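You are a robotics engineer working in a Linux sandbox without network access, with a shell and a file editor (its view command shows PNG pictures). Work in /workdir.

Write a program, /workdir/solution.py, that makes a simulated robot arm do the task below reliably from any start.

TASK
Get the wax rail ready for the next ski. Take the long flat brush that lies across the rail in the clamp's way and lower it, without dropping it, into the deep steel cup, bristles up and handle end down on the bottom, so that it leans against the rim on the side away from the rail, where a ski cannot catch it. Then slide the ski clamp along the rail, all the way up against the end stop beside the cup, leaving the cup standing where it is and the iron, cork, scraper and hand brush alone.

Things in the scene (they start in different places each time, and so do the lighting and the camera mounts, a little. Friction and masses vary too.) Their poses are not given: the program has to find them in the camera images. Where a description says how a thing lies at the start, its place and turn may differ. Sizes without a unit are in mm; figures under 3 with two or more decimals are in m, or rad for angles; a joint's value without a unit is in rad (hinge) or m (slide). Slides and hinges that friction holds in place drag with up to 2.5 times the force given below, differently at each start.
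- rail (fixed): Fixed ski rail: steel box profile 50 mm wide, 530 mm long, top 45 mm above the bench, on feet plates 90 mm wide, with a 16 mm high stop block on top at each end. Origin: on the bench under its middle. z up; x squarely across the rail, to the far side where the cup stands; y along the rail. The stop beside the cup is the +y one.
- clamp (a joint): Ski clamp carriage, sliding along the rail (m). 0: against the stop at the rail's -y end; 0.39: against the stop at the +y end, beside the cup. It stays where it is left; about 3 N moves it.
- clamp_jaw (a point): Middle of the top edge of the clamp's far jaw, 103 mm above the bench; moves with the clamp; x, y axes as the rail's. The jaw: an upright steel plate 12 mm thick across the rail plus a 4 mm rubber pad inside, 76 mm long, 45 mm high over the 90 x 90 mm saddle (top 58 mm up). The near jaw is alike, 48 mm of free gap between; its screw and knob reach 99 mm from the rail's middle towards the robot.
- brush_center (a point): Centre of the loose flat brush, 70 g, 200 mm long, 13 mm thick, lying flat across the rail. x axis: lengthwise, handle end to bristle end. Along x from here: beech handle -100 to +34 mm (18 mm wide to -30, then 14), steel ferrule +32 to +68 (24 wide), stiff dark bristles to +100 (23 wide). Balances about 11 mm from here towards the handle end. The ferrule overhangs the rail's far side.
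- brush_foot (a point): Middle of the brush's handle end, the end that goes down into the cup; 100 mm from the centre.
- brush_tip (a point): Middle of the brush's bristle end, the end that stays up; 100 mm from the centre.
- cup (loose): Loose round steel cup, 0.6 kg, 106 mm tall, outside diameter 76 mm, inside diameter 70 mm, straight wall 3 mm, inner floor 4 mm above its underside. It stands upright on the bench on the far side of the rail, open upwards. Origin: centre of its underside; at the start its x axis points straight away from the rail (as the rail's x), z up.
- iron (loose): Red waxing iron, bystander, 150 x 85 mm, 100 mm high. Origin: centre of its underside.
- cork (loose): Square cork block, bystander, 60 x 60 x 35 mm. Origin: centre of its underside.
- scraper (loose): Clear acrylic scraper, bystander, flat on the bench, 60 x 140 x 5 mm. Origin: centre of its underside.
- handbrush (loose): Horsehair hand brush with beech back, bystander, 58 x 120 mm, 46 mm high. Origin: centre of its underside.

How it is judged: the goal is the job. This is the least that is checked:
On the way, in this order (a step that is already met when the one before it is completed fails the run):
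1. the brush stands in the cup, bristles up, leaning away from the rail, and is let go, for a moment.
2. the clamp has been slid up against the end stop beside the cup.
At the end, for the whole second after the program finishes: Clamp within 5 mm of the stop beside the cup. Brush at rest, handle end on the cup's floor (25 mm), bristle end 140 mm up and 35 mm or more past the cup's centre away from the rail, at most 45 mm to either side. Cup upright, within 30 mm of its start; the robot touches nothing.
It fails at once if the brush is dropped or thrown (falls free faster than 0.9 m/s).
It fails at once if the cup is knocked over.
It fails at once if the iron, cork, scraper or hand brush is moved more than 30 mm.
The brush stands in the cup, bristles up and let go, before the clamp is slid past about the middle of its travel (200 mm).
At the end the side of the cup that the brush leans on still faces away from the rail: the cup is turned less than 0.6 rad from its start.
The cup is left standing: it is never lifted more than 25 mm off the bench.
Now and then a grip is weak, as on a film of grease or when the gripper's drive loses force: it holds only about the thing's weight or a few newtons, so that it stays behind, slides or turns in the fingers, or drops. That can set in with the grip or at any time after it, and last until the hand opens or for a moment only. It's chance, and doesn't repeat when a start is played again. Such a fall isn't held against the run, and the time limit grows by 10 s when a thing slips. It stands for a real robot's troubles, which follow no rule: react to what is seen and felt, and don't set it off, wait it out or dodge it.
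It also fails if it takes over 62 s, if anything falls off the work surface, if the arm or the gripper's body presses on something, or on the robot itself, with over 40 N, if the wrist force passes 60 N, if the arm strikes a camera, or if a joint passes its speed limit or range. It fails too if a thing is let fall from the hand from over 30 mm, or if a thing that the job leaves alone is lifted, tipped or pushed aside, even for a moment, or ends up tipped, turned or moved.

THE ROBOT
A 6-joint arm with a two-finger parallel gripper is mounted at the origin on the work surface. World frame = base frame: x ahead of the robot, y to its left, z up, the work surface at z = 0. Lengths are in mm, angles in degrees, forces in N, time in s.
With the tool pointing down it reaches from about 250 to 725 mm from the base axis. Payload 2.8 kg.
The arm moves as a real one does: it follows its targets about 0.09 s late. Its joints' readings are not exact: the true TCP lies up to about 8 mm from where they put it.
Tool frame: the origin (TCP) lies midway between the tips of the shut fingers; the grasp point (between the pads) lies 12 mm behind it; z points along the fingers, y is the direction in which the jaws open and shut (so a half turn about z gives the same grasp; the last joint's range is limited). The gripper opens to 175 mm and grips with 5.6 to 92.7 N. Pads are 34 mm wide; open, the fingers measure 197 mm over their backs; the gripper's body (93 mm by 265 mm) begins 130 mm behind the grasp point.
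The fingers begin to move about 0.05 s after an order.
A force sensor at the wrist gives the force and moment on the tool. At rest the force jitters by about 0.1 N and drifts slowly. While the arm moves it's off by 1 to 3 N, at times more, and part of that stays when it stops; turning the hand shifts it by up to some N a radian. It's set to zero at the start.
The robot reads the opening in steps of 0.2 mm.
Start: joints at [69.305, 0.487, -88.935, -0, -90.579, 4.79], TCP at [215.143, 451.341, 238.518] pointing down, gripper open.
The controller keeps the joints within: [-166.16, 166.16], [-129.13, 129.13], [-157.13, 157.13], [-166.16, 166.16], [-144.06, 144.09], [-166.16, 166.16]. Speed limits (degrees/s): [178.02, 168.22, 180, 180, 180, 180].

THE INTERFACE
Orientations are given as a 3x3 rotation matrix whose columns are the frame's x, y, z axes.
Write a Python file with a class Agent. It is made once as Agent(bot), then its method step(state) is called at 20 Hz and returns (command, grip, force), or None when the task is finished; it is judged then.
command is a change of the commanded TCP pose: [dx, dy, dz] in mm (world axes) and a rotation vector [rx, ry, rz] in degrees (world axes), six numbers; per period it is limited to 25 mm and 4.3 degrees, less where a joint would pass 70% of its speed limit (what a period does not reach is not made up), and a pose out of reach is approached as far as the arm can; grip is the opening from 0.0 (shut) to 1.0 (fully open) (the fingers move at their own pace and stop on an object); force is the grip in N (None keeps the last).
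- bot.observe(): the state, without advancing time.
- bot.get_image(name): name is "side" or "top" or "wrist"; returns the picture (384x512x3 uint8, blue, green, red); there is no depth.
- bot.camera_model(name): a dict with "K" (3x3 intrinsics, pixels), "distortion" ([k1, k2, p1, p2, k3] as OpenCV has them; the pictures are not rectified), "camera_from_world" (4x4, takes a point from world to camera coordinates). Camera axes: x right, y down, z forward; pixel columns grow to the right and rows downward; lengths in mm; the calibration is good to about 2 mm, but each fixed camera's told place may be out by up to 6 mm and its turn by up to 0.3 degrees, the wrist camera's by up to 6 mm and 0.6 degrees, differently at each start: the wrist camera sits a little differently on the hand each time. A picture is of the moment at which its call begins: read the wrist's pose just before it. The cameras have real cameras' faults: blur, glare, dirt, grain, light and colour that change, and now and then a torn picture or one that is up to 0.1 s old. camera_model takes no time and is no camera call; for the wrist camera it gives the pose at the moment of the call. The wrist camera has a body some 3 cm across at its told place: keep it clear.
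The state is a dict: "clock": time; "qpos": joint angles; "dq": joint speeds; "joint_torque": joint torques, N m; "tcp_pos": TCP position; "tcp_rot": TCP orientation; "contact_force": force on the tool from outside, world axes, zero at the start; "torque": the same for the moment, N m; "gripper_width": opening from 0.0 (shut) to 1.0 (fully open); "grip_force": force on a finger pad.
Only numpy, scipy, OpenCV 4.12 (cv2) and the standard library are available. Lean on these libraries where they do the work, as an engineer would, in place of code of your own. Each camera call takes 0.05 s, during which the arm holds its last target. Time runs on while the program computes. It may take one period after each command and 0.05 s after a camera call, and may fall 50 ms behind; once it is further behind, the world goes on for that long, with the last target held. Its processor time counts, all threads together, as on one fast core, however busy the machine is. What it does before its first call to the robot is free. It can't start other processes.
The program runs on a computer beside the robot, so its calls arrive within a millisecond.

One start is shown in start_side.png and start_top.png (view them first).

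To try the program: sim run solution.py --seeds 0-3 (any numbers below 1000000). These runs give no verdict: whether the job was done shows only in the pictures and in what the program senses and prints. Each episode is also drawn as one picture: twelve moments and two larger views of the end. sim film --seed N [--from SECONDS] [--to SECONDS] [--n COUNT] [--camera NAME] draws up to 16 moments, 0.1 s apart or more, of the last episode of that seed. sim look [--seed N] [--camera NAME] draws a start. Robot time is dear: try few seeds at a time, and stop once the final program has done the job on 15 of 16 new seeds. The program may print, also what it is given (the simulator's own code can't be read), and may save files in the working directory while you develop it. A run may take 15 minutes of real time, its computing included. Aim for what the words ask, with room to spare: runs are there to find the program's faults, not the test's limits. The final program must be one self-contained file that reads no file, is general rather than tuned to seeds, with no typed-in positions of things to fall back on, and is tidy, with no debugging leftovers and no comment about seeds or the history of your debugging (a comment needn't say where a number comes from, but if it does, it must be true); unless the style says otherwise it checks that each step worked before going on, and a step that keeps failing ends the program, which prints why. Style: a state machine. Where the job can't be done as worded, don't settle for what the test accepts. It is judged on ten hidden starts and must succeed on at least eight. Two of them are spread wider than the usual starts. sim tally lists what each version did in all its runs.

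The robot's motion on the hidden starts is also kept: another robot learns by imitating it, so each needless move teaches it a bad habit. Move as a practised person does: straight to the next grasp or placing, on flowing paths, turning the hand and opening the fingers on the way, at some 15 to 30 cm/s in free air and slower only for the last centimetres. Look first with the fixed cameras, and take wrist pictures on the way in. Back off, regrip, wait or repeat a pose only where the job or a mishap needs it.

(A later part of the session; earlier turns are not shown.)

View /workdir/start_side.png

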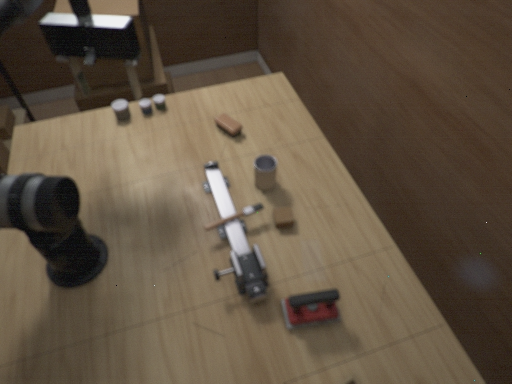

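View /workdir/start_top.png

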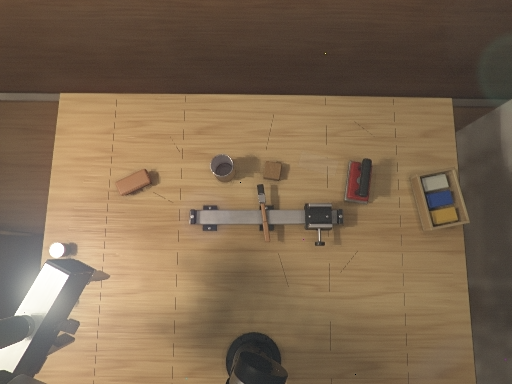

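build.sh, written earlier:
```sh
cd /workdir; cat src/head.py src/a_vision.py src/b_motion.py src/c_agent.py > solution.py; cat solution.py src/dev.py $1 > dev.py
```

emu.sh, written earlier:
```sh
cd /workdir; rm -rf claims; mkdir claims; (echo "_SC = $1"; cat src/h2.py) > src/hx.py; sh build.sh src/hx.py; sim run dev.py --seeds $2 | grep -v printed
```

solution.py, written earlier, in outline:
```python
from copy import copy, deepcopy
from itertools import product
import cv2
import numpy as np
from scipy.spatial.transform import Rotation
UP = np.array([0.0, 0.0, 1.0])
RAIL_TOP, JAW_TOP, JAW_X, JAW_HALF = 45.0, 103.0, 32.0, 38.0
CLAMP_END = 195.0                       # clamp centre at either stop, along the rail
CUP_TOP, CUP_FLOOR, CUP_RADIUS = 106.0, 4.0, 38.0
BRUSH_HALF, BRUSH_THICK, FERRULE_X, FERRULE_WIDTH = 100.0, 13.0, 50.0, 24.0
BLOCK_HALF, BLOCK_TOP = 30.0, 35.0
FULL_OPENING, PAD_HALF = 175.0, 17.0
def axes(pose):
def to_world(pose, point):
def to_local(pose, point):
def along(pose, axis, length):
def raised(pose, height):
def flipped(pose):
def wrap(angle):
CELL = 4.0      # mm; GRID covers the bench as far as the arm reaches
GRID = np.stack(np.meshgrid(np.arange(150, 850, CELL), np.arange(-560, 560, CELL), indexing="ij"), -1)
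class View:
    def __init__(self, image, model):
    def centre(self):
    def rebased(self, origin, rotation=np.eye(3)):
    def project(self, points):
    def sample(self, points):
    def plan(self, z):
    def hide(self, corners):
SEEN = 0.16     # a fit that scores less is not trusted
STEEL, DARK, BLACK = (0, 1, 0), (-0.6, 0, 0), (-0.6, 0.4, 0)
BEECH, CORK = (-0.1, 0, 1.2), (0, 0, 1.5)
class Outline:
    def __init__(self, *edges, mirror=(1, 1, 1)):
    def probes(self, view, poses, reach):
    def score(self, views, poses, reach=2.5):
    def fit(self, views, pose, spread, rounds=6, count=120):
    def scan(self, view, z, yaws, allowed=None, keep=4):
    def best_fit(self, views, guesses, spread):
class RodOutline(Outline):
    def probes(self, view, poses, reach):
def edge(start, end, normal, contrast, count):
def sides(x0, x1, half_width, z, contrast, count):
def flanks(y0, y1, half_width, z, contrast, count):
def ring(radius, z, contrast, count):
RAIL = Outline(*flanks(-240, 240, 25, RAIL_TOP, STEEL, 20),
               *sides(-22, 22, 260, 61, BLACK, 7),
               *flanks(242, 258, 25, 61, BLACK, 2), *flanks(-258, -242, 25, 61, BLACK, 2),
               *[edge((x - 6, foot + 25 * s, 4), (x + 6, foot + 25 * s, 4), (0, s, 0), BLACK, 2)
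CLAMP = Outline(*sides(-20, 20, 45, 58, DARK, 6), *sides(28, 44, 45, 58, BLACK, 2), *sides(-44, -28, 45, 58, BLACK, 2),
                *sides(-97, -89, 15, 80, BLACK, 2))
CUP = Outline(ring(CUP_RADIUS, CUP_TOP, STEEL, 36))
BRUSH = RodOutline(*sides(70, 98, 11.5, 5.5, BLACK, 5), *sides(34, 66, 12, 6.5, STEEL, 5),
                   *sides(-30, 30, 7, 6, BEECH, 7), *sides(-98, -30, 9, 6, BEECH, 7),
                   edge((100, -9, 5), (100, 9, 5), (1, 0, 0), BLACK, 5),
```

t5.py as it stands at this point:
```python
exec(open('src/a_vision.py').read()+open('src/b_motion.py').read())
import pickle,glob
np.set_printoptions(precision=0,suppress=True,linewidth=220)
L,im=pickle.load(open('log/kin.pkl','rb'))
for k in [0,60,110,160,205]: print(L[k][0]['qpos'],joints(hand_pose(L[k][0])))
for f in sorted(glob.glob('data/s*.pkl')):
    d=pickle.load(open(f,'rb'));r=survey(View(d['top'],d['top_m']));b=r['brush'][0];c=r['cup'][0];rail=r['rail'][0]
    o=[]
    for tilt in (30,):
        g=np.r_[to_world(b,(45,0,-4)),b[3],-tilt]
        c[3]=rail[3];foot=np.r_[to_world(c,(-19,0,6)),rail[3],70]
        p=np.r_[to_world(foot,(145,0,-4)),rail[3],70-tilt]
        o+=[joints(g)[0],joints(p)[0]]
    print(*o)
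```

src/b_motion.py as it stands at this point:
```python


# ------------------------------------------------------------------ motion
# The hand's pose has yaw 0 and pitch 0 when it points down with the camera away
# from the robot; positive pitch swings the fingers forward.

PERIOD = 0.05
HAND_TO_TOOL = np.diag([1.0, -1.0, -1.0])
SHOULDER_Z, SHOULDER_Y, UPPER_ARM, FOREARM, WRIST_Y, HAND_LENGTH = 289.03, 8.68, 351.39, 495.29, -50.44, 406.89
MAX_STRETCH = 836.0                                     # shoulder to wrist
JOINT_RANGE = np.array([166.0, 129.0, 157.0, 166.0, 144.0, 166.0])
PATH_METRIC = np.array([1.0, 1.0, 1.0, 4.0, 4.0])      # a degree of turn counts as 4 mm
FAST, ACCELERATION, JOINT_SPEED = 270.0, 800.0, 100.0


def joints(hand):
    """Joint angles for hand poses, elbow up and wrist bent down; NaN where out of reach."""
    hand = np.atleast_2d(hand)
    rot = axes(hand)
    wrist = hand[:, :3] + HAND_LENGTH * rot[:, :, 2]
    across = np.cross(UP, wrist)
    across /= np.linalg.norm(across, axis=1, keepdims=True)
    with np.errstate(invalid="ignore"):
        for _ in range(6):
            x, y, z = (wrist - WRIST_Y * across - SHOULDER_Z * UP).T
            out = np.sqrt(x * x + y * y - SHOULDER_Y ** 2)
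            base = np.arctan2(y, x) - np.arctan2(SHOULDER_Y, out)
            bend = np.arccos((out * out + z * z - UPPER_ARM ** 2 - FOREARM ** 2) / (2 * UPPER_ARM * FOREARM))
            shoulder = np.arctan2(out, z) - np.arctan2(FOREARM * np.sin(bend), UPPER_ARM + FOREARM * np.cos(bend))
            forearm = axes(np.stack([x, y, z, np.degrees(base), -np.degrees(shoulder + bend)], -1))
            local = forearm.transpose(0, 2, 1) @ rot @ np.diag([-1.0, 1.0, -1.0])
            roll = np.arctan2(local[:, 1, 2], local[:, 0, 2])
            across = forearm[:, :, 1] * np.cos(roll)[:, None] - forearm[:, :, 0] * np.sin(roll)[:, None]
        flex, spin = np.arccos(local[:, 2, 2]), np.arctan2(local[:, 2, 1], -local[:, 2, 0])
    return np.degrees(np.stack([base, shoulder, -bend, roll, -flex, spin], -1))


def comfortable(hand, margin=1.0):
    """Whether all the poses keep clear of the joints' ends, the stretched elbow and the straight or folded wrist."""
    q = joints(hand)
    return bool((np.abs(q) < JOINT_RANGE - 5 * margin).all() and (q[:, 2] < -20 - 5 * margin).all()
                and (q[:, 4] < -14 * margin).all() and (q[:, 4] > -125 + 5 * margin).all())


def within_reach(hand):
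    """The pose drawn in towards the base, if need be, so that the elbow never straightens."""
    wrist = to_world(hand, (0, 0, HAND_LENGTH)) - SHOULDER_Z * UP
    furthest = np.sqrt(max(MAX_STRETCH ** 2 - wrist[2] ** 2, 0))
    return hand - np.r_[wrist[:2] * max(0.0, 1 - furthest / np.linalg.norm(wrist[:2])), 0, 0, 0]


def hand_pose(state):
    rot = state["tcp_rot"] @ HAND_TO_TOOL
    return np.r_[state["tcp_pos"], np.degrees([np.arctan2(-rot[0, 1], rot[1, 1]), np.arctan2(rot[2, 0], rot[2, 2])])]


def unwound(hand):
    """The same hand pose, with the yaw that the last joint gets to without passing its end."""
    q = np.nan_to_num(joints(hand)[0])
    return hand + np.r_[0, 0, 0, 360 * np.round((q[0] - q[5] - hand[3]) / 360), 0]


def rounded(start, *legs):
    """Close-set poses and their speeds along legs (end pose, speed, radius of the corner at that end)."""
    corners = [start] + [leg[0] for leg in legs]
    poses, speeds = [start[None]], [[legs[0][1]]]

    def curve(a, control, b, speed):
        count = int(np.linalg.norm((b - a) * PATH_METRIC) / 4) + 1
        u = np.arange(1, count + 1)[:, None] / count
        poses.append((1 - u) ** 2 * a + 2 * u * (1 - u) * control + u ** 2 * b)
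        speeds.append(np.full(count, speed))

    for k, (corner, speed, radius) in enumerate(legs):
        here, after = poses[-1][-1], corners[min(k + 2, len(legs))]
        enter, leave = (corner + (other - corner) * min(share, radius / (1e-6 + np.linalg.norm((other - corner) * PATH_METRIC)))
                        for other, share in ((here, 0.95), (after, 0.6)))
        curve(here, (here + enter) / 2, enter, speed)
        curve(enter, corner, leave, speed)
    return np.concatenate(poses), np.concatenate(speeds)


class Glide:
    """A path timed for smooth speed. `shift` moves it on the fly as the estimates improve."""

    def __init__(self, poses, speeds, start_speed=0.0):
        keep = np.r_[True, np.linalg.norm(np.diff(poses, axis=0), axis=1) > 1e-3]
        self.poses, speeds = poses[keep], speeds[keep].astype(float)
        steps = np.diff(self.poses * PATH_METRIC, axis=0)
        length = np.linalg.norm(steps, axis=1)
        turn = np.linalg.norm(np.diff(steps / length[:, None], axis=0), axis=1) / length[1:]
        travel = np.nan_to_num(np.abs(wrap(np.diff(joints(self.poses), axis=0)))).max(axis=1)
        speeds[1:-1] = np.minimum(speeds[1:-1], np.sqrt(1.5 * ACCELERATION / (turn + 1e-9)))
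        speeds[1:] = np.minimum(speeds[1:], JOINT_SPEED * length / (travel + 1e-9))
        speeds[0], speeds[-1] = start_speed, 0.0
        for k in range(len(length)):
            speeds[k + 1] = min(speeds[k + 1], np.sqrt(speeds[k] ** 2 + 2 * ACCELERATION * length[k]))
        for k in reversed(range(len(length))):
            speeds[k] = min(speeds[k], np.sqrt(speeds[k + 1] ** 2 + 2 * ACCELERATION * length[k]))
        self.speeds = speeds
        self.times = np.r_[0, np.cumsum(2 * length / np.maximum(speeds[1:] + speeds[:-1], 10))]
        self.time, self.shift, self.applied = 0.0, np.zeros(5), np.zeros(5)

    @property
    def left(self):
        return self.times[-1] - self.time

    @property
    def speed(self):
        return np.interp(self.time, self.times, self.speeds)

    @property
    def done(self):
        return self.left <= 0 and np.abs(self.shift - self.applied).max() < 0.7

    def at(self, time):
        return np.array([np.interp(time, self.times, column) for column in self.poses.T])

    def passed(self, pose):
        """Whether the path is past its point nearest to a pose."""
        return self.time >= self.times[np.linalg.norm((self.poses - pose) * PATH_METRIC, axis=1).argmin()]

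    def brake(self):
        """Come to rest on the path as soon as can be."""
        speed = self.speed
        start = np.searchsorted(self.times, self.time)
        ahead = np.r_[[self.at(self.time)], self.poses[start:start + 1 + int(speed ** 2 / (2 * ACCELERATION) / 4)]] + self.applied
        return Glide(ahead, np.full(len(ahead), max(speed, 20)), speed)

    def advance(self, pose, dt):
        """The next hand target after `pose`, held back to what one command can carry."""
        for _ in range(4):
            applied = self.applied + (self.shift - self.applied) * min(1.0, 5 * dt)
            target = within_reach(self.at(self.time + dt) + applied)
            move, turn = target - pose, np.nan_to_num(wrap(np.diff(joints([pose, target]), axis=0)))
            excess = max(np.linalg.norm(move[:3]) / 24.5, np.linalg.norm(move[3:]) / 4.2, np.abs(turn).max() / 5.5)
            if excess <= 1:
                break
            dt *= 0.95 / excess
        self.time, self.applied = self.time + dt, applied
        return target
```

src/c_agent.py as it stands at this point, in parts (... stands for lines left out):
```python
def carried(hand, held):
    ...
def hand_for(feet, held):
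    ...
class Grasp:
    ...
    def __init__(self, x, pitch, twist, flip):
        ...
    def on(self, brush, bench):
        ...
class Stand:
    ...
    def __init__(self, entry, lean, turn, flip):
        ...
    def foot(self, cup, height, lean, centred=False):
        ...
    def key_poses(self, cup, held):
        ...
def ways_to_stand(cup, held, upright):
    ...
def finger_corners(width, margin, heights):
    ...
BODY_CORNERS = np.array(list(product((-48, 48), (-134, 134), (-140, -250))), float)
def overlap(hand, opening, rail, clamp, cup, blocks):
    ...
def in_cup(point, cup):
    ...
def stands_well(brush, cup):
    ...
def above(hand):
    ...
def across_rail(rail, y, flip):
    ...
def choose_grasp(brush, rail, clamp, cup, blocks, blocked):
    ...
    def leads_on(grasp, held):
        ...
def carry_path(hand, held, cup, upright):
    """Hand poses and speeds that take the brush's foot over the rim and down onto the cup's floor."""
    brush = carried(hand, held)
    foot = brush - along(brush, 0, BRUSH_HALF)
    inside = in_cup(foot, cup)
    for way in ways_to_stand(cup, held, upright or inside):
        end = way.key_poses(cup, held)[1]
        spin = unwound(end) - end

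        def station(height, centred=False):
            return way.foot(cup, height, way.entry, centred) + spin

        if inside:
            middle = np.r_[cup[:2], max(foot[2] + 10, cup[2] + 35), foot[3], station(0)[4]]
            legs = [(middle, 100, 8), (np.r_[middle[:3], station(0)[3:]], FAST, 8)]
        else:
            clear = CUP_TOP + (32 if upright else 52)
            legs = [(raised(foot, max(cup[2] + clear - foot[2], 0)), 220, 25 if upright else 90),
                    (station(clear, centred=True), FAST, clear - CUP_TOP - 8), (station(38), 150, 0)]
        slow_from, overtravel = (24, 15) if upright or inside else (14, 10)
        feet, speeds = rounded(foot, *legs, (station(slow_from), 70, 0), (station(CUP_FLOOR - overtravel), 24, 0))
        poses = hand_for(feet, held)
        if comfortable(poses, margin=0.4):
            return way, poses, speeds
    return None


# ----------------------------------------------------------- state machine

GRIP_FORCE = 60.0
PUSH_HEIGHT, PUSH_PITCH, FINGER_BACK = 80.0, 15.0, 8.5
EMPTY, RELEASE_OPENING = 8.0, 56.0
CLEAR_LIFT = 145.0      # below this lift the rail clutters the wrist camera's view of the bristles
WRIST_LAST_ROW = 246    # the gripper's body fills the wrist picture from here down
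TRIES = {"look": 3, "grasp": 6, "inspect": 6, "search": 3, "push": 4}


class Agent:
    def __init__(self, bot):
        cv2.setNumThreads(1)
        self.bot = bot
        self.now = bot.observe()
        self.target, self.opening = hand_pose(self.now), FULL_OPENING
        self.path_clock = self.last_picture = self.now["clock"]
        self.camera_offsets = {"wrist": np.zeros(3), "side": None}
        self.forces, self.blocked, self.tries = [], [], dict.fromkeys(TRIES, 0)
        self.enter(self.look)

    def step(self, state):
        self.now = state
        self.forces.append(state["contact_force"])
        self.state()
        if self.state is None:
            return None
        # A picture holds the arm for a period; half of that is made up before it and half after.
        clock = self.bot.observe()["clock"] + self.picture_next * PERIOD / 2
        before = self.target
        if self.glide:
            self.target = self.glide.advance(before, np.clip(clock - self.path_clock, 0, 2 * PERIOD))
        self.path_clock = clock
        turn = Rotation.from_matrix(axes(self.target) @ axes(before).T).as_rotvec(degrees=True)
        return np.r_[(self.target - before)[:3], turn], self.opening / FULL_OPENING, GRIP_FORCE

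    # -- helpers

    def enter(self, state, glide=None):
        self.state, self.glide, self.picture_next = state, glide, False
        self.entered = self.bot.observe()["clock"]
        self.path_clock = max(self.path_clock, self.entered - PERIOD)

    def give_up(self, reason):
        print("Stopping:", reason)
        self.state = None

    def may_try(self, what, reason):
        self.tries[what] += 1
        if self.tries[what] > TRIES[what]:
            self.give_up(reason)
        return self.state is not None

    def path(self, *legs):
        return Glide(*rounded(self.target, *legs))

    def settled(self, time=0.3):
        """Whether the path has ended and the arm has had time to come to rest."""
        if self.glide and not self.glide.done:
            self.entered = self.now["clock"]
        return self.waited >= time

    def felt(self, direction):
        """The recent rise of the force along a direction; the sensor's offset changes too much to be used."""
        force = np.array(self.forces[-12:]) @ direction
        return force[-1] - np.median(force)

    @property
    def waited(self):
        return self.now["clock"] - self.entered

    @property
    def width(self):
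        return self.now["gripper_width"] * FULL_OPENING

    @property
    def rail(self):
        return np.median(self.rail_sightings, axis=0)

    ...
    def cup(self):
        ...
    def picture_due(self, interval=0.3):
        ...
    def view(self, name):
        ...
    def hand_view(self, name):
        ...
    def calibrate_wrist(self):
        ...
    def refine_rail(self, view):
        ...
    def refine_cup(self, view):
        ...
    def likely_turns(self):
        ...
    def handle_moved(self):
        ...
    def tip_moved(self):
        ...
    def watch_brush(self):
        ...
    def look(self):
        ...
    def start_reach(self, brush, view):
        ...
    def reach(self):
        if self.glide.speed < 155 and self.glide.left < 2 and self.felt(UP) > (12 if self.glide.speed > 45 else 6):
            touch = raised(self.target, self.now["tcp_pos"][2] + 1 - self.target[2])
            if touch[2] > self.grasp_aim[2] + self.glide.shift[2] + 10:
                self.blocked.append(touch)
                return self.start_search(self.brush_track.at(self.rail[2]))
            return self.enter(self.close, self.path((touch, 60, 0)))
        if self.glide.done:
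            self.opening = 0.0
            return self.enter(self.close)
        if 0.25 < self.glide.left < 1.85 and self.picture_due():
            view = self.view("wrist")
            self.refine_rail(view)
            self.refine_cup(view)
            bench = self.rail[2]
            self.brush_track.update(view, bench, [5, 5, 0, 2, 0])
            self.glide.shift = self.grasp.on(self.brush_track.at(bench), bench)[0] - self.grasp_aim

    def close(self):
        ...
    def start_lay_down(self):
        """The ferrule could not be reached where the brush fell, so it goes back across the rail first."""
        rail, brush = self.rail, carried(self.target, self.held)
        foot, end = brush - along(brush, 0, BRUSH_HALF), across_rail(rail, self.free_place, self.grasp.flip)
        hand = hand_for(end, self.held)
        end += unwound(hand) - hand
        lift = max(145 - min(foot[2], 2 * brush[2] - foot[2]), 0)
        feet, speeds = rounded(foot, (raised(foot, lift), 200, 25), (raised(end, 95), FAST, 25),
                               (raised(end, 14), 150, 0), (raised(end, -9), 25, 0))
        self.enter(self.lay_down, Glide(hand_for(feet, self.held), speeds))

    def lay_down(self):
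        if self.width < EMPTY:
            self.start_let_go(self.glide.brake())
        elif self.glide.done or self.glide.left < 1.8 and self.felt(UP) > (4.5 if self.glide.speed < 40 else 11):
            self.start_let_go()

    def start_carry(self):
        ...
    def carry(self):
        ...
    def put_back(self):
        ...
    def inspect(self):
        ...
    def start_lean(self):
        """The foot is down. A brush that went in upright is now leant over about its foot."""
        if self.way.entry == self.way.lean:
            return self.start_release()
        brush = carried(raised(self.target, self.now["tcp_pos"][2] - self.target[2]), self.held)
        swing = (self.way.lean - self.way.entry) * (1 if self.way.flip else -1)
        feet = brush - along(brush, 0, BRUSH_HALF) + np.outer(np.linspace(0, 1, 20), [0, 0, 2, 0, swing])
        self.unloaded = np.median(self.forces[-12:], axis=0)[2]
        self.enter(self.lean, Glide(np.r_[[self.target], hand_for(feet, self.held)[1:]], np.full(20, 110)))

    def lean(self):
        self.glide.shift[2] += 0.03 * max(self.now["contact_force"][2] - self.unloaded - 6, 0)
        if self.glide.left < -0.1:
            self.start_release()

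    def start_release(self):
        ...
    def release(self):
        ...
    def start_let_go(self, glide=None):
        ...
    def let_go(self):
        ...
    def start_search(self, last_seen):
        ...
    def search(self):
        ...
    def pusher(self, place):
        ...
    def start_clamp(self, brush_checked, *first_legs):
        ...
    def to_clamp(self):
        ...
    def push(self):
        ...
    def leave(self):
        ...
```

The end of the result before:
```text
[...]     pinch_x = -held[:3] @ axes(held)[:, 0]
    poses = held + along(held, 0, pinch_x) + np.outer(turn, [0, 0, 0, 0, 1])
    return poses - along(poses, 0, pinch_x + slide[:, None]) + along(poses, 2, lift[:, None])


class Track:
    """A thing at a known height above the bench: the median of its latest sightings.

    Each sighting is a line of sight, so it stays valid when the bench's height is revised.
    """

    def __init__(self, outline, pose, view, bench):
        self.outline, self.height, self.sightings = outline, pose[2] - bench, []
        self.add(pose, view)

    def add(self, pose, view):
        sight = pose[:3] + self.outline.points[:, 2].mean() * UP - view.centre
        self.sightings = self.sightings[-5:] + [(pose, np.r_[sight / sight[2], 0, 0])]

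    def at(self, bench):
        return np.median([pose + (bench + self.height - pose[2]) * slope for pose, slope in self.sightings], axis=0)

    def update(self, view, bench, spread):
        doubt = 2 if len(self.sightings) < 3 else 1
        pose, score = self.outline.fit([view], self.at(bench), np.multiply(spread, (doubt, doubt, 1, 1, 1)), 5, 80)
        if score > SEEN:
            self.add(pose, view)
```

```bash
cd /workdir && cat src/dev.py src/h2.py emu.sh sheet.py; ls runs | tail -12; sim tally | tail -30
```

```text


import pickle as _pk, os as _os, time as _tm
np.set_printoptions(precision=1, suppress=True, linewidth=200)
_Real = Agent
class _Bot:
    def __init__(s, bot, rec): s.b = bot; s.rec = rec
    def observe(s): return s.b.observe()
    def camera_model(s, n): return s.b.camera_model(n)
    def get_image(s, n):
        st = s.b.observe(); m = s.b.camera_model(n); im = s.b.get_image(n)
        s.rec['im'].append(dict(name=n, st=st, m=m, im=im, state=s.rec.get('cur')))
        return im
class Agent(_Real):
    def __init__(s, bot):
        s.rec = dict(im=[], log=[]); s._last = None; s._saved = False
        super().__init__(_Bot(bot, s.rec))
    def _save(s):
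        k = len(_os.listdir('/workdir/runs'))
        if not s._saved:
            s._fn = '/workdir/runs/r%03d_%d.pkl' % (k, _os.getpid()); s._saved = True; print('log', s._fn)
        _pk.dump(s.rec, open(s._fn, 'wb'))
    def step(s, st):
        s.rec['cur'] = s.state.__name__
        t = _tm.process_time()
        if '_hook' in globals(): _hook(s, st)
        r = super().step(st)
        if '_post' in globals(): r = _post(s, st, r)
        e = dict(st=st, state=s.rec['cur'], target=s.target.copy(), cpu=_tm.process_time() - t, cam=dict(s.camera_offsets), opening=s.opening)
        if hasattr(s, 'cup_track'):
            e['rail'] = s.rail; e['cup'] = s.cup; e['rail_last'] = s.rail_sightings[-1]; e['cup_last'] = s.cup_track.sightings[-1][0]
            e['brush'] = s.brush_track.at(s.rail[2]); e['brush_last'] = s.brush_track.sightings[-1][0]
        for n in ('held', 'clamp', 'tip_slide', 'doubts'): e[n] = np.copy(getattr(s, n, 0))
        s.rec['log'].append(e)
        nm = s.state.__name__ if s.state else 'END'
        if nm != s._last:
            x = ''
            if nm == 'reach': x = '%s brush %s' % (vars(s.grasp), e['brush'])
            if nm == 'carry': x = '%s held %s bench %.1f' % (list(vars(s.way).values()), s.held, s.rail[2])
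            if nm == 'leave': x = 'seated %s togo %.1f' % (s.seated, (s.pusher(CLAMP_END)[:3] - st['tcp_pos']) @ axes(s.rail)[:, 1])
            if nm in ('release', 'lean'): x = 'foot %s left %.1f' % (to_local(s.cup, to_world(carried(hand_pose(st), s.held), (-100, 0, 0))), s._left)
            if nm not in ('close', 'push', 'to_clamp'): print('%.2f %s' % (st['clock'], nm), 'w %.1f' % (st['gripper_width'] * 175), x)
        s._left = s.glide.left if s.glide else 0
        if nm in ('search', 'END') and nm != s._last and '_nosave' not in globals(): pass
        s._last = nm
        if r is None:
            for n in ('wrist', 'top'): s.bot.get_image(n)
            s._save()
        return r

def _wrapf(name):
    f = globals()[name]
    def g(*a):
        r = f(*a); print('   ', name, r[0], '%.2f' % r[1], ('tip %s' % to_local(a[1], to_world(r[0], (100, 0, 0))) if name[0] == 's' else '')); return r
    globals()[name] = g
_wrapf('standing_brush'); _wrapf('lying_brush')

def _post(s, st, r):
    if not hasattr(s, '_sc'):
        k = 0
        while True:
            try: _os.close(_os.open('/workdir/claims/%d' % k, _os.O_CREAT | _os.O_EXCL)); break
            except FileExistsError: k += 1
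        s._sc = _SC[k % len(_SC)]; s._t0 = None; s._w = 24.11; s._over = False; print('scenario', s._sc)
    if r is None: return r
    if len(s.rec['log']) % 40 == 39 or s.rec['cur'] in ('inspect', 'search', 'let_go') and len(s.rec['log']) % 10 == 0 and 0: pass
    if s._t0 is None and s.rec['cur'] == 'carry': s._t0 = st['clock']
    if s._t0 is None or s._over: return r
    start, force, dur = s._sc[:3]
    t = st['clock'] - s._t0 - start
    if t > dur or s.opening > 1: s._over = True; return r
    if t < -0.15: return r
    if t < 0: return r[0], 23.8 / 175, 5.6
    if force == 0: return r[0], 28 / 175, 5.6
    if st['grip_force'] == 0 and t > 0.3: s._z = getattr(s, '_z', 0) + 1
    if getattr(s, '_z', 0) > 4: s._over = True; return r
    if not hasattr(s, '_f0'): s._f0 = 0; s._w = 24.018 - force / 34.5
    s._f0 += 1
    if s._f0 > 3: s._w += np.clip((st['grip_force'] - force) / 34.5 * 0.4, -0.03, 0.01)
    if s._f0 % 6 == 4 and s._f0 < 30: print('      gf %.2f' % st['grip_force'], end='')
    return r[0], s._w / 175, 5.6
cd /workdir; rm -rf claims; mkdir claims; (echo "_SC = $1"; cat src/h2.py) > src/hx.py; sh build.sh src/hx.py; sim run dev.py --seeds $2 | grep -v printed
import pickle,sys,glob,numpy as np,cv2
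rows=[]
for k in range(int(sys.argv[1]),int(sys.argv[2])+1):
    r=pickle.load(open(glob.glob('runs/r%03d_*'%k)[0],'rb'));o=[]
    W=[e for e in r['im'] if e['name']=='wrist' and e['state'] in('carry','close')]
    for i in np.linspace(0,len(W)-1,4).astype(int):
        e=W[i];im=cv2.resize(e['im'][160:260,212:312],(200,200),interpolation=cv2.INTER_CUBIC);cv2.putText(im,'%d %.2f'%(k,e['st']['clock']),(3,14),0,.5,(0,255,0));o.append(im)
    e=[e for e in r['im'] if e['name']=='wrist'][-1];o.append(cv2.resize(e['im'][:260,60:],(348,200),interpolation=cv2.INTER_AREA))
    e=[e for e in r['im'] if e['name']=='top'][-1];o.append(cv2.resize(e['im'][110:250,130:400],(386,200),interpolation=cv2.INTER_CUBIC))
    rows.append(np.hstack(o))
cv2.imwrite('o.png',np.vstack(rows))
r030_24292.pkl
r031_2191.pkl
r032_2195.pkl
r033_2194.pkl
r034_2192.pkl
r035_9861.pkl
r036_9862.pkl
r037_9858.pkl
r038_9860.pkl
r039_19503.pkl
r040_19506.pkl
r041_19504.pkl
versions 1-3: 19 runs
version 4, dev.py: 10 runs, on seeds 2-11; peak wrist force 21 N, highest fall 1 mm, largest shift of a thing to be left alone 0 mm
version 5, dev.py: 4 runs, on seeds 12-15; peak wrist force 20 N, highest fall 1 mm, largest shift of a thing to be left alone 0 mm
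version 6, dev.py: 1 runs, on seeds 16; peak wrist force 15 N, highest fall 91 mm, largest shift of a thing to be left alone 0 mm
version 7, dev.py: 4 runs, on seeds 17-20; peak wrist force 20 N, highest fall 109 mm, largest shift of a thing to be left alone 0 mm
version 8, dev.py: 4 runs, on seeds 21-24; peak wrist force 47 N, highest fall 106 mm, largest shift of a thing to be left alone 5 mm
version 9, dev.py: 1 runs, on seeds 21; peak wrist force 4 N, highest fall 0 mm, largest shift of a thing to be left alone 0 mm
version 10, dev.py: 1 runs, on seeds 21; peak wrist force 16 N, highest fall 73 mm, largest shift of a thing to be left alone 24 mm
version 11, dev.py: 1 runs, on seeds 24; peak wrist force 21 N, highest fall 64 mm, largest shift of a thing to be left alone 0 mm
version 12, dev.py: 4 runs, on seeds 25-28; peak wrist force 45 N, highest fall 0 mm, largest shift of a thing to be left alone 0 mm
version 13, dev.py: 4 runs, on seeds 25-28; peak wrist force 20 N, highest fall 0 mm, largest shift of a thing to be left alone 0 mm
version 14, dev.py: 4 runs, on seeds 29-32; peak wrist force 25 N, highest fall 65 mm, largest shift of a thing to be left alone 0 mm
version 15, dev.py: 4 runs, on seeds 33-36; peak wrist force 60 N, highest fall 114 mm, largest shift of a thing to be left alone 1 mm
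The program as it stands hasn't run.
```

```bash
cd /workdir && python - <<'E'
def rep(f,a,b):
    s=open(f).read(); assert s.count(a)==1,(a,s.count(a)); open(f,'w').write(s.replace(a,b))
m='src/b_motion.py'; c='src/c_agent.py'
rep(m,'''def within_reach(hand):
    """The pose drawn in towards the base, if need be, so that the elbow never straightens."""
    wrist = to_world(hand, (0, 0, HAND_LENGTH)) - SHOULDER_Z * UP
    furthest = np.sqrt(max(MAX_STRETCH ** 2 - wrist[2] ** 2, 0))
    return hand - np.r_[wrist[:2] * max(0.0, 1 - furthest / np.linalg.norm(wrist[:2])), 0, 0, 0]
''','''def within_reach(hand, stretch=MAX_STRETCH):
    """Poses drawn in towards the base, if need be, so that the elbow never straightens."""
    wrist = to_world(hand, (0, 0, HAND_LENGTH)) - SHOULDER_Z * UP
    furthest = np.sqrt(np.maximum(stretch ** 2 - wrist[..., 2:] ** 2, 0))
    excess = np.maximum(1 - furthest / np.linalg.norm(wrist[..., :2], axis=-1, keepdims=True), 0)
    return hand - (excess * wrist[..., :2]) @ np.eye(2, 5)
''')
rep(m,'''MAX_STRETCH = 836.0                                     # shoulder to wrist''','''MAX_STRETCH, EASY_STRETCH = 836.0, 828.0                # shoulder to wrist''')
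rep(c,'''        poses = hand_for(feet, held)
        if comfortable(poses, margin=0.4):
            return way, poses, speeds
''','''        poses = hand_for(feet, held)
        far = np.linalg.norm(feet[:, :2] - cup[:2], axis=1) > CUP_RADIUS
        poses[far] = within_reach(poses[far], EASY_STRETCH)
        if comfortable(poses, margin=0.4):
            return way, poses, speeds
''')
rep(c,'''                               (raised(end, 14), 150, 0), (raised(end, -9), 25, 0))
        self.enter(self.lay_down, Glide(hand_for(feet, self.held), speeds))
''','''                               (raised(end, 34), 150, 0), (raised(end, -9), 30, 0))
        self.enter(self.lay_down, Glide(hand_for(feet, self.held), speeds))
''')
rep(c,'''        elif self.glide.done or self.glide.left < 1.8 and self.felt(UP) > (4.5 if self.glide.speed < 40 else 11):
            self.start_let_go()
''','''        elif self.glide.done or self.glide.left < 2.2 and self.felt(UP) > (4.5 if self.glide.speed < 40 else 11):
            self.start_let_go(self.path((self.unloaded_pose, 60, 0)))
''')
rep(c,'''            touch = raised(self.target, self.now["tcp_pos"][2] + 1 - self.target[2])
''','''            touch = self.unloaded_pose
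''')
rep(c,'''    @property
    def rail(self):''','''    @property
    def unloaded_pose(self):
        """The target that takes the load off a hand that has come down on something."""
        return raised(self.target, self.now["tcp_pos"][2] + 1 - self.target[2])

    @property
    def rail(self):''')
rep(c,"self.unloaded = np.median","self.free_force = np.median")
rep(c,"- self.unloaded - 6","- self.free_force - 6")
E
sh build.sh; cat show.py; python - <<'E'
import pickle,glob,numpy as np
np.set_printoptions(precision=1,suppress=True,linewidth=200)
for k in range(34,42):
    r=pickle.load(open(glob.glob('/workdir/runs/r%03d_*'%k)[0],'rb'))
    L=r['log'];s=[]
    for e in L:
        if not s or s[-1][0]!=e['state']: s.append((e['state'],round(e['st']['clock'],1)))
    print(k,s)
E
```

```text
import pickle,sys,glob,numpy as np
np.set_printoptions(precision=1,suppress=True,linewidth=220)
r=pickle.load(open(glob.glob('runs/r%03d_*'%int(sys.argv[1]))[0],'rb'));t0,t1=map(float,sys.argv[2:4]);p=None
for e in r['log']:
    st=e['st']
    if p is not None and t0<=st['clock']<=t1:
        v=np.linalg.norm(st['tcp_pos']-p['tcp_pos'])/(st['clock']-p['clock'])
        print('%.2f %s'%(st['clock'],e['state']),st['tcp_pos'],e['target'][2:],'v%.0f'%v,st['contact_force'],(st['torque']*100),'w%.1f g%.0f c%.0f'%(st['gripper_width']*175,st['grip_force'],e['cpu']*1e3),*([e['rail_last'][:4],e['cup_last'][:2],e['brush_last'][:4]] if len(sys.argv)>4 and e['cpu']>.008 else []))
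    p=st
34 [('look', 0.0), ('reach', 0.6), ('close', 4.0), ('carry', 4.2), ('inspect', 5.2), ('carry', 5.9), ('lean', 11.2), ('release', 12.2), ('to_clamp', 12.4), ('search', 16.0), ('to_clamp', 18.6), ('push', 20.8), ('leave', 23.4)]
35 [('look', 0.0), ('reach', 0.5), ('close', 4.0), ('carry', 4.3), ('release', 8.3), ('to_clamp', 8.5), ('push', 10.9), ('leave', 13.3)]
36 [('look', 0.0), ('reach', 0.5), ('close', 3.9), ('carry', 4.1), ('inspect', 6.2), ('let_go', 6.5), ('search', 6.8), ('reach', 9.3), ('close', 13.3), ('inspect', 13.5)]
37 [('look', 0.0), ('reach', 0.6), ('close', 3.8), ('carry', 4.1), ('release', 7.3), ('to_clamp', 7.5), ('search', 9.7), ('reach', 12.1), ('close', 14.3), ('carry', 14.6), ('lean', 17.1), ('release', 18.1), ('to_clamp', 18.3), ('push', 20.9), ('leave', 23.5)]
38 [('look', 0.0), ('reach', 0.5), ('close', 3.3), ('carry', 3.5), ('let_go', 6.3), ('search', 6.5), ('reach', 9.1), ('close', 13.4), ('carry', 13.7), ('release', 19.6), ('to_clamp', 19.8), ('push', 22.3), ('leave', 24.8)]
39 [('look', 0.0), ('reach', 0.5), ('close', 3.1), ('carry', 3.4), ('let_go', 5.2), ('search', 5.5), ('reach', 8.0), ('close', 10.4), ('lay_down', 10.7), ('let_go', 13.4), ('search', 13.6), ('reach', 15.9), ('close', 18.3), ('carry', 18.5), ('release', 22.1), ('to_clamp', 22.3), ('push', 25.0), ('leave', 27.6)]
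40 [('look', 0.0), ('reach', 0.5), ('close', 3.4), ('carry', 3.6), ('release', 8.2), ('to_clamp', 8.4), ('search', 10.8), ('reach', 13.9), ('close', 16.1), ('carry', 16.3), ('lean', 18.6), ('release', 19.6), ('to_clamp', 19.8), ('push', 22.2), ('leave', 24.6)]
41 [('look', 0.0), ('reach', 0.6), ('close', 4.0), ('carry', 4.2), ('release', 8.1), ('to_clamp', 8.3), ('search', 10.8), ('reach', 13.4), ('close', 16.1), ('carry', 16.3), ('lean', 20.3), ('release', 21.4), ('to_clamp', 21.6), ('push', 24.2), ('leave', 26.9)]
```

```bash
cd /workdir && cat > t20.py <<'E'
import pickle,glob,time
from solution import *
np.set_printoptions(precision=1,suppress=True,linewidth=200)
r=pickle.load(open(glob.glob('/workdir/runs/r036_*')[0],'rb'))
e=[e for e in r['log'] if e['state']=='close'][-1]
print(e['target'],e['held'],e['cup'],e['rail'])
t=time.time();p=carry_path(e['target'],e['held'],e['cup'],False);print(time.time()-t)
if p:
    print(vars(p[0])); g=Glide(*p[1:]); print(g.times[-1])
    for t in np.arange(0,g.times[-1],.25):
        h=g.at(t); b=carried(h,e['held']); print(h,joints(h)[0],to_world(b,(-100,0,0)))
# random fallen brushes: how often does a chosen grasp dead-end?
rng=np.random.default_rng(0); n=dict(ok=0,none=0,dead=0,handle=0,hdead=0,straight=0)
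for i in range(300):
    rail=np.r_[rng.uniform(450,600),rng.uniform(-60,60),0,rng.uniform(-25,25),0]
    cup=np.r_[to_world(rail,(rng.uniform(110,160),rng.uniform(150,240),0)),rail[3],0]
    b=np.r_[to_world(rail,(rng.uniform(-150,260),rng.uniform(-150,300),6.5)),rng.uniform(-180,180),0]
    sp=b[:3]+np.linspace(-100,100,21)[:,None]*axes(b)[:,0]
    if depth_in_fixtures(sp,rail,-170,cup).max()>-10: continue
    g=choose_grasp(b,rail,-170,cup,[],[])
    if g is None: n['none']+=1; continue
    hand,held,_=g.on(b,0); hand=unwound(hand)
    if g.by_handle:
        brush=carried(hand,held); foot,end=brush-along(brush,0,100),across_rail(rail,0,g.flip); h=hand_for(end,held); end+=unwound(h)-h
        feet,_=rounded(foot,(raised(foot,140),200,25),(raised(end,95),FAST,25),(end,30,0))
        ok=comfortable(within_reach(hand_for(feet,held),828),0.4)
        n['handle' if ok else 'hdead']+=1
        if not ok: q=joints(within_reach(hand_for(feet,held),828)); print('H',b,q.min(0),q.max(0))
    elif carry_path(hand,held,cup,False): n['ok']+=1
    else:
        high=np.r_[hand[:2],285,hand[3],5]
        if hand[4]<0 and carry_path(within_reach(high),held,cup,False): n['straight']+=1
        else: n['dead']+=1; print('D',b,cup,vars(g))
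print(n)
E
python t20.py
```

```text
[784.4   0.7   2.8 123.9 -14.9] [-46.1  -0.  -11.2   0.   15. ] [679.7  56.7  -4.6  -0.5   0. ] [508.4 -99.9  -4.6  -0.5   0. ]
0.0219268798828125
{'entry': 20, 'lean': 20, 'turn': -10, 'flip': False}
5.766795305371846
[784.4   0.7   2.8 123.9 -14.9] [  10.    46.2  -61.2  -14.8  -67.1 -108.7] [ 866.6 -121.7    3.7]
[784.4   0.7  27.8 123.9 -14.9] [  10.    45.   -60.1  -14.6  -69.4 -109.3] [ 866.6 -121.7   28.8]
[784.6   1.4  82.4 123.6 -14.8] [  10.1   43.2  -56.2  -14.   -75.  -110.6] [ 866.2 -121.4   83.1]
[787.7  11.7 132.8 119.8 -12.8] [  10.    45.8  -46.   -12.1  -84.  -108.9] [ 860.9 -116.3  128.3]
[794.9  29.7 164.5 112.2  -8.8] [   9.5   54.2  -28.3   -8.7  -95.5 -103.6] [ 850.3 -106.1  149.7]
[776.9  43.8 179.6 103.5  -4.4] [  8.6  54.3 -25.6  -4.4 -99.7 -95.7] [810.9 -97.3 153.4]
[764.8  61.1 197.2  90.    2.7] [   6.3   52.9  -24.9    2.7 -101.9  -83.2] [764.8 -79.7 153.4]
[777.8  71.7 214.5  76.1   9.9] [   3.4   52.   -24.2    9.6 -100.7  -70.7] [745.6 -58.6 153.4]
[810.1  72.7 229.5  63.5  16.5] [  0.7  51.7 -23.7  14.7 -96.7 -60. ] [753.7 -40.3 153.4]
[839.   68.4 238.5  55.5  20.7] [ -0.8  51.6 -23.6  17.1 -92.8 -53.6] [770.7 -30.8 153.4]
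[836.7  62.9 248.3  46.2  25.5] [ -2.   39.8 -41.7  18.9 -81.3 -48.2] [758.6 -18.6 153.4]
[823.4  53.2 262.   32.1  32.9] [ -2.3  24.  -64.7  19.8 -64.6 -38.6] [738.9   0.2 153.4]
[800.9  45.4 273.6  18.3  40. ] [  0.3   9.7 -84.5  15.5 -48.2 -24.4] [719.8  18.5 153.4]
[774.6  42.3 282.1   6.4  46.2] [   6.1   -1.4 -100.3    0.3  -34.9   -0.4] [703.1  34.4 153.4]
[755.9  43.1 286.7  -1.1  50.1] [  11.3   -7.  -109.4  -19.4  -29.5   25.1] [692.8  44.3 153.4]
[739.1  45.5 283.8  -7.   53.2] [  15.6  -10.  -116.3  -39.8  -28.7   50.1] [683.7  52.2 147.3]
[723.9  48.6 248.9 -10.5  55. ] [  18.   -10.3 -123.   -57.3  -27.6   71.4] [673.3  57.9 110.7]
[718.2  49.6 211.5 -10.5  55. ] [  17.4   -8.8 -126.7  -66.4  -24.7   81.2] [667.6  59.   73.3]
[712.6  50.7 174.9 -10.5  55. ] [  16.4   -6.7 -129.9  -77.8  -22.3   93. ] [662.   60.   36.7]
[712.1  50.8 155.5 -10.5  55. ] [  15.5   -4.9 -130.9  -84.9  -21.1  100.2] [661.5  60.1  17.3]
[712.1  50.8 142.7 -10.5  55. ] [  14.9   -3.6 -131.4  -90.1  -20.5  105.3] [661.5  60.1   4.5]
[712.1  50.8 136.7 -10.5  55. ] [  14.6   -3.  -131.6  -92.5  -20.3  107.7] [661.5  60.1  -1.5]
[712.1  50.8 130.8 -10.5  55. ] [  14.3   -2.4 -131.8  -95.   -20.1  110.1] [661.5  60.1  -7.4]
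[712.1  50.8 127.8 -10.5  55. ] [  14.1   -2.  -131.9  -96.2  -20.1  111.4] [661.5  60.1 -10.4]
{'ok': 114, 'none': 1, 'dead': 0, 'handle': 16, 'hdead': 0, 'straight': 0}
```

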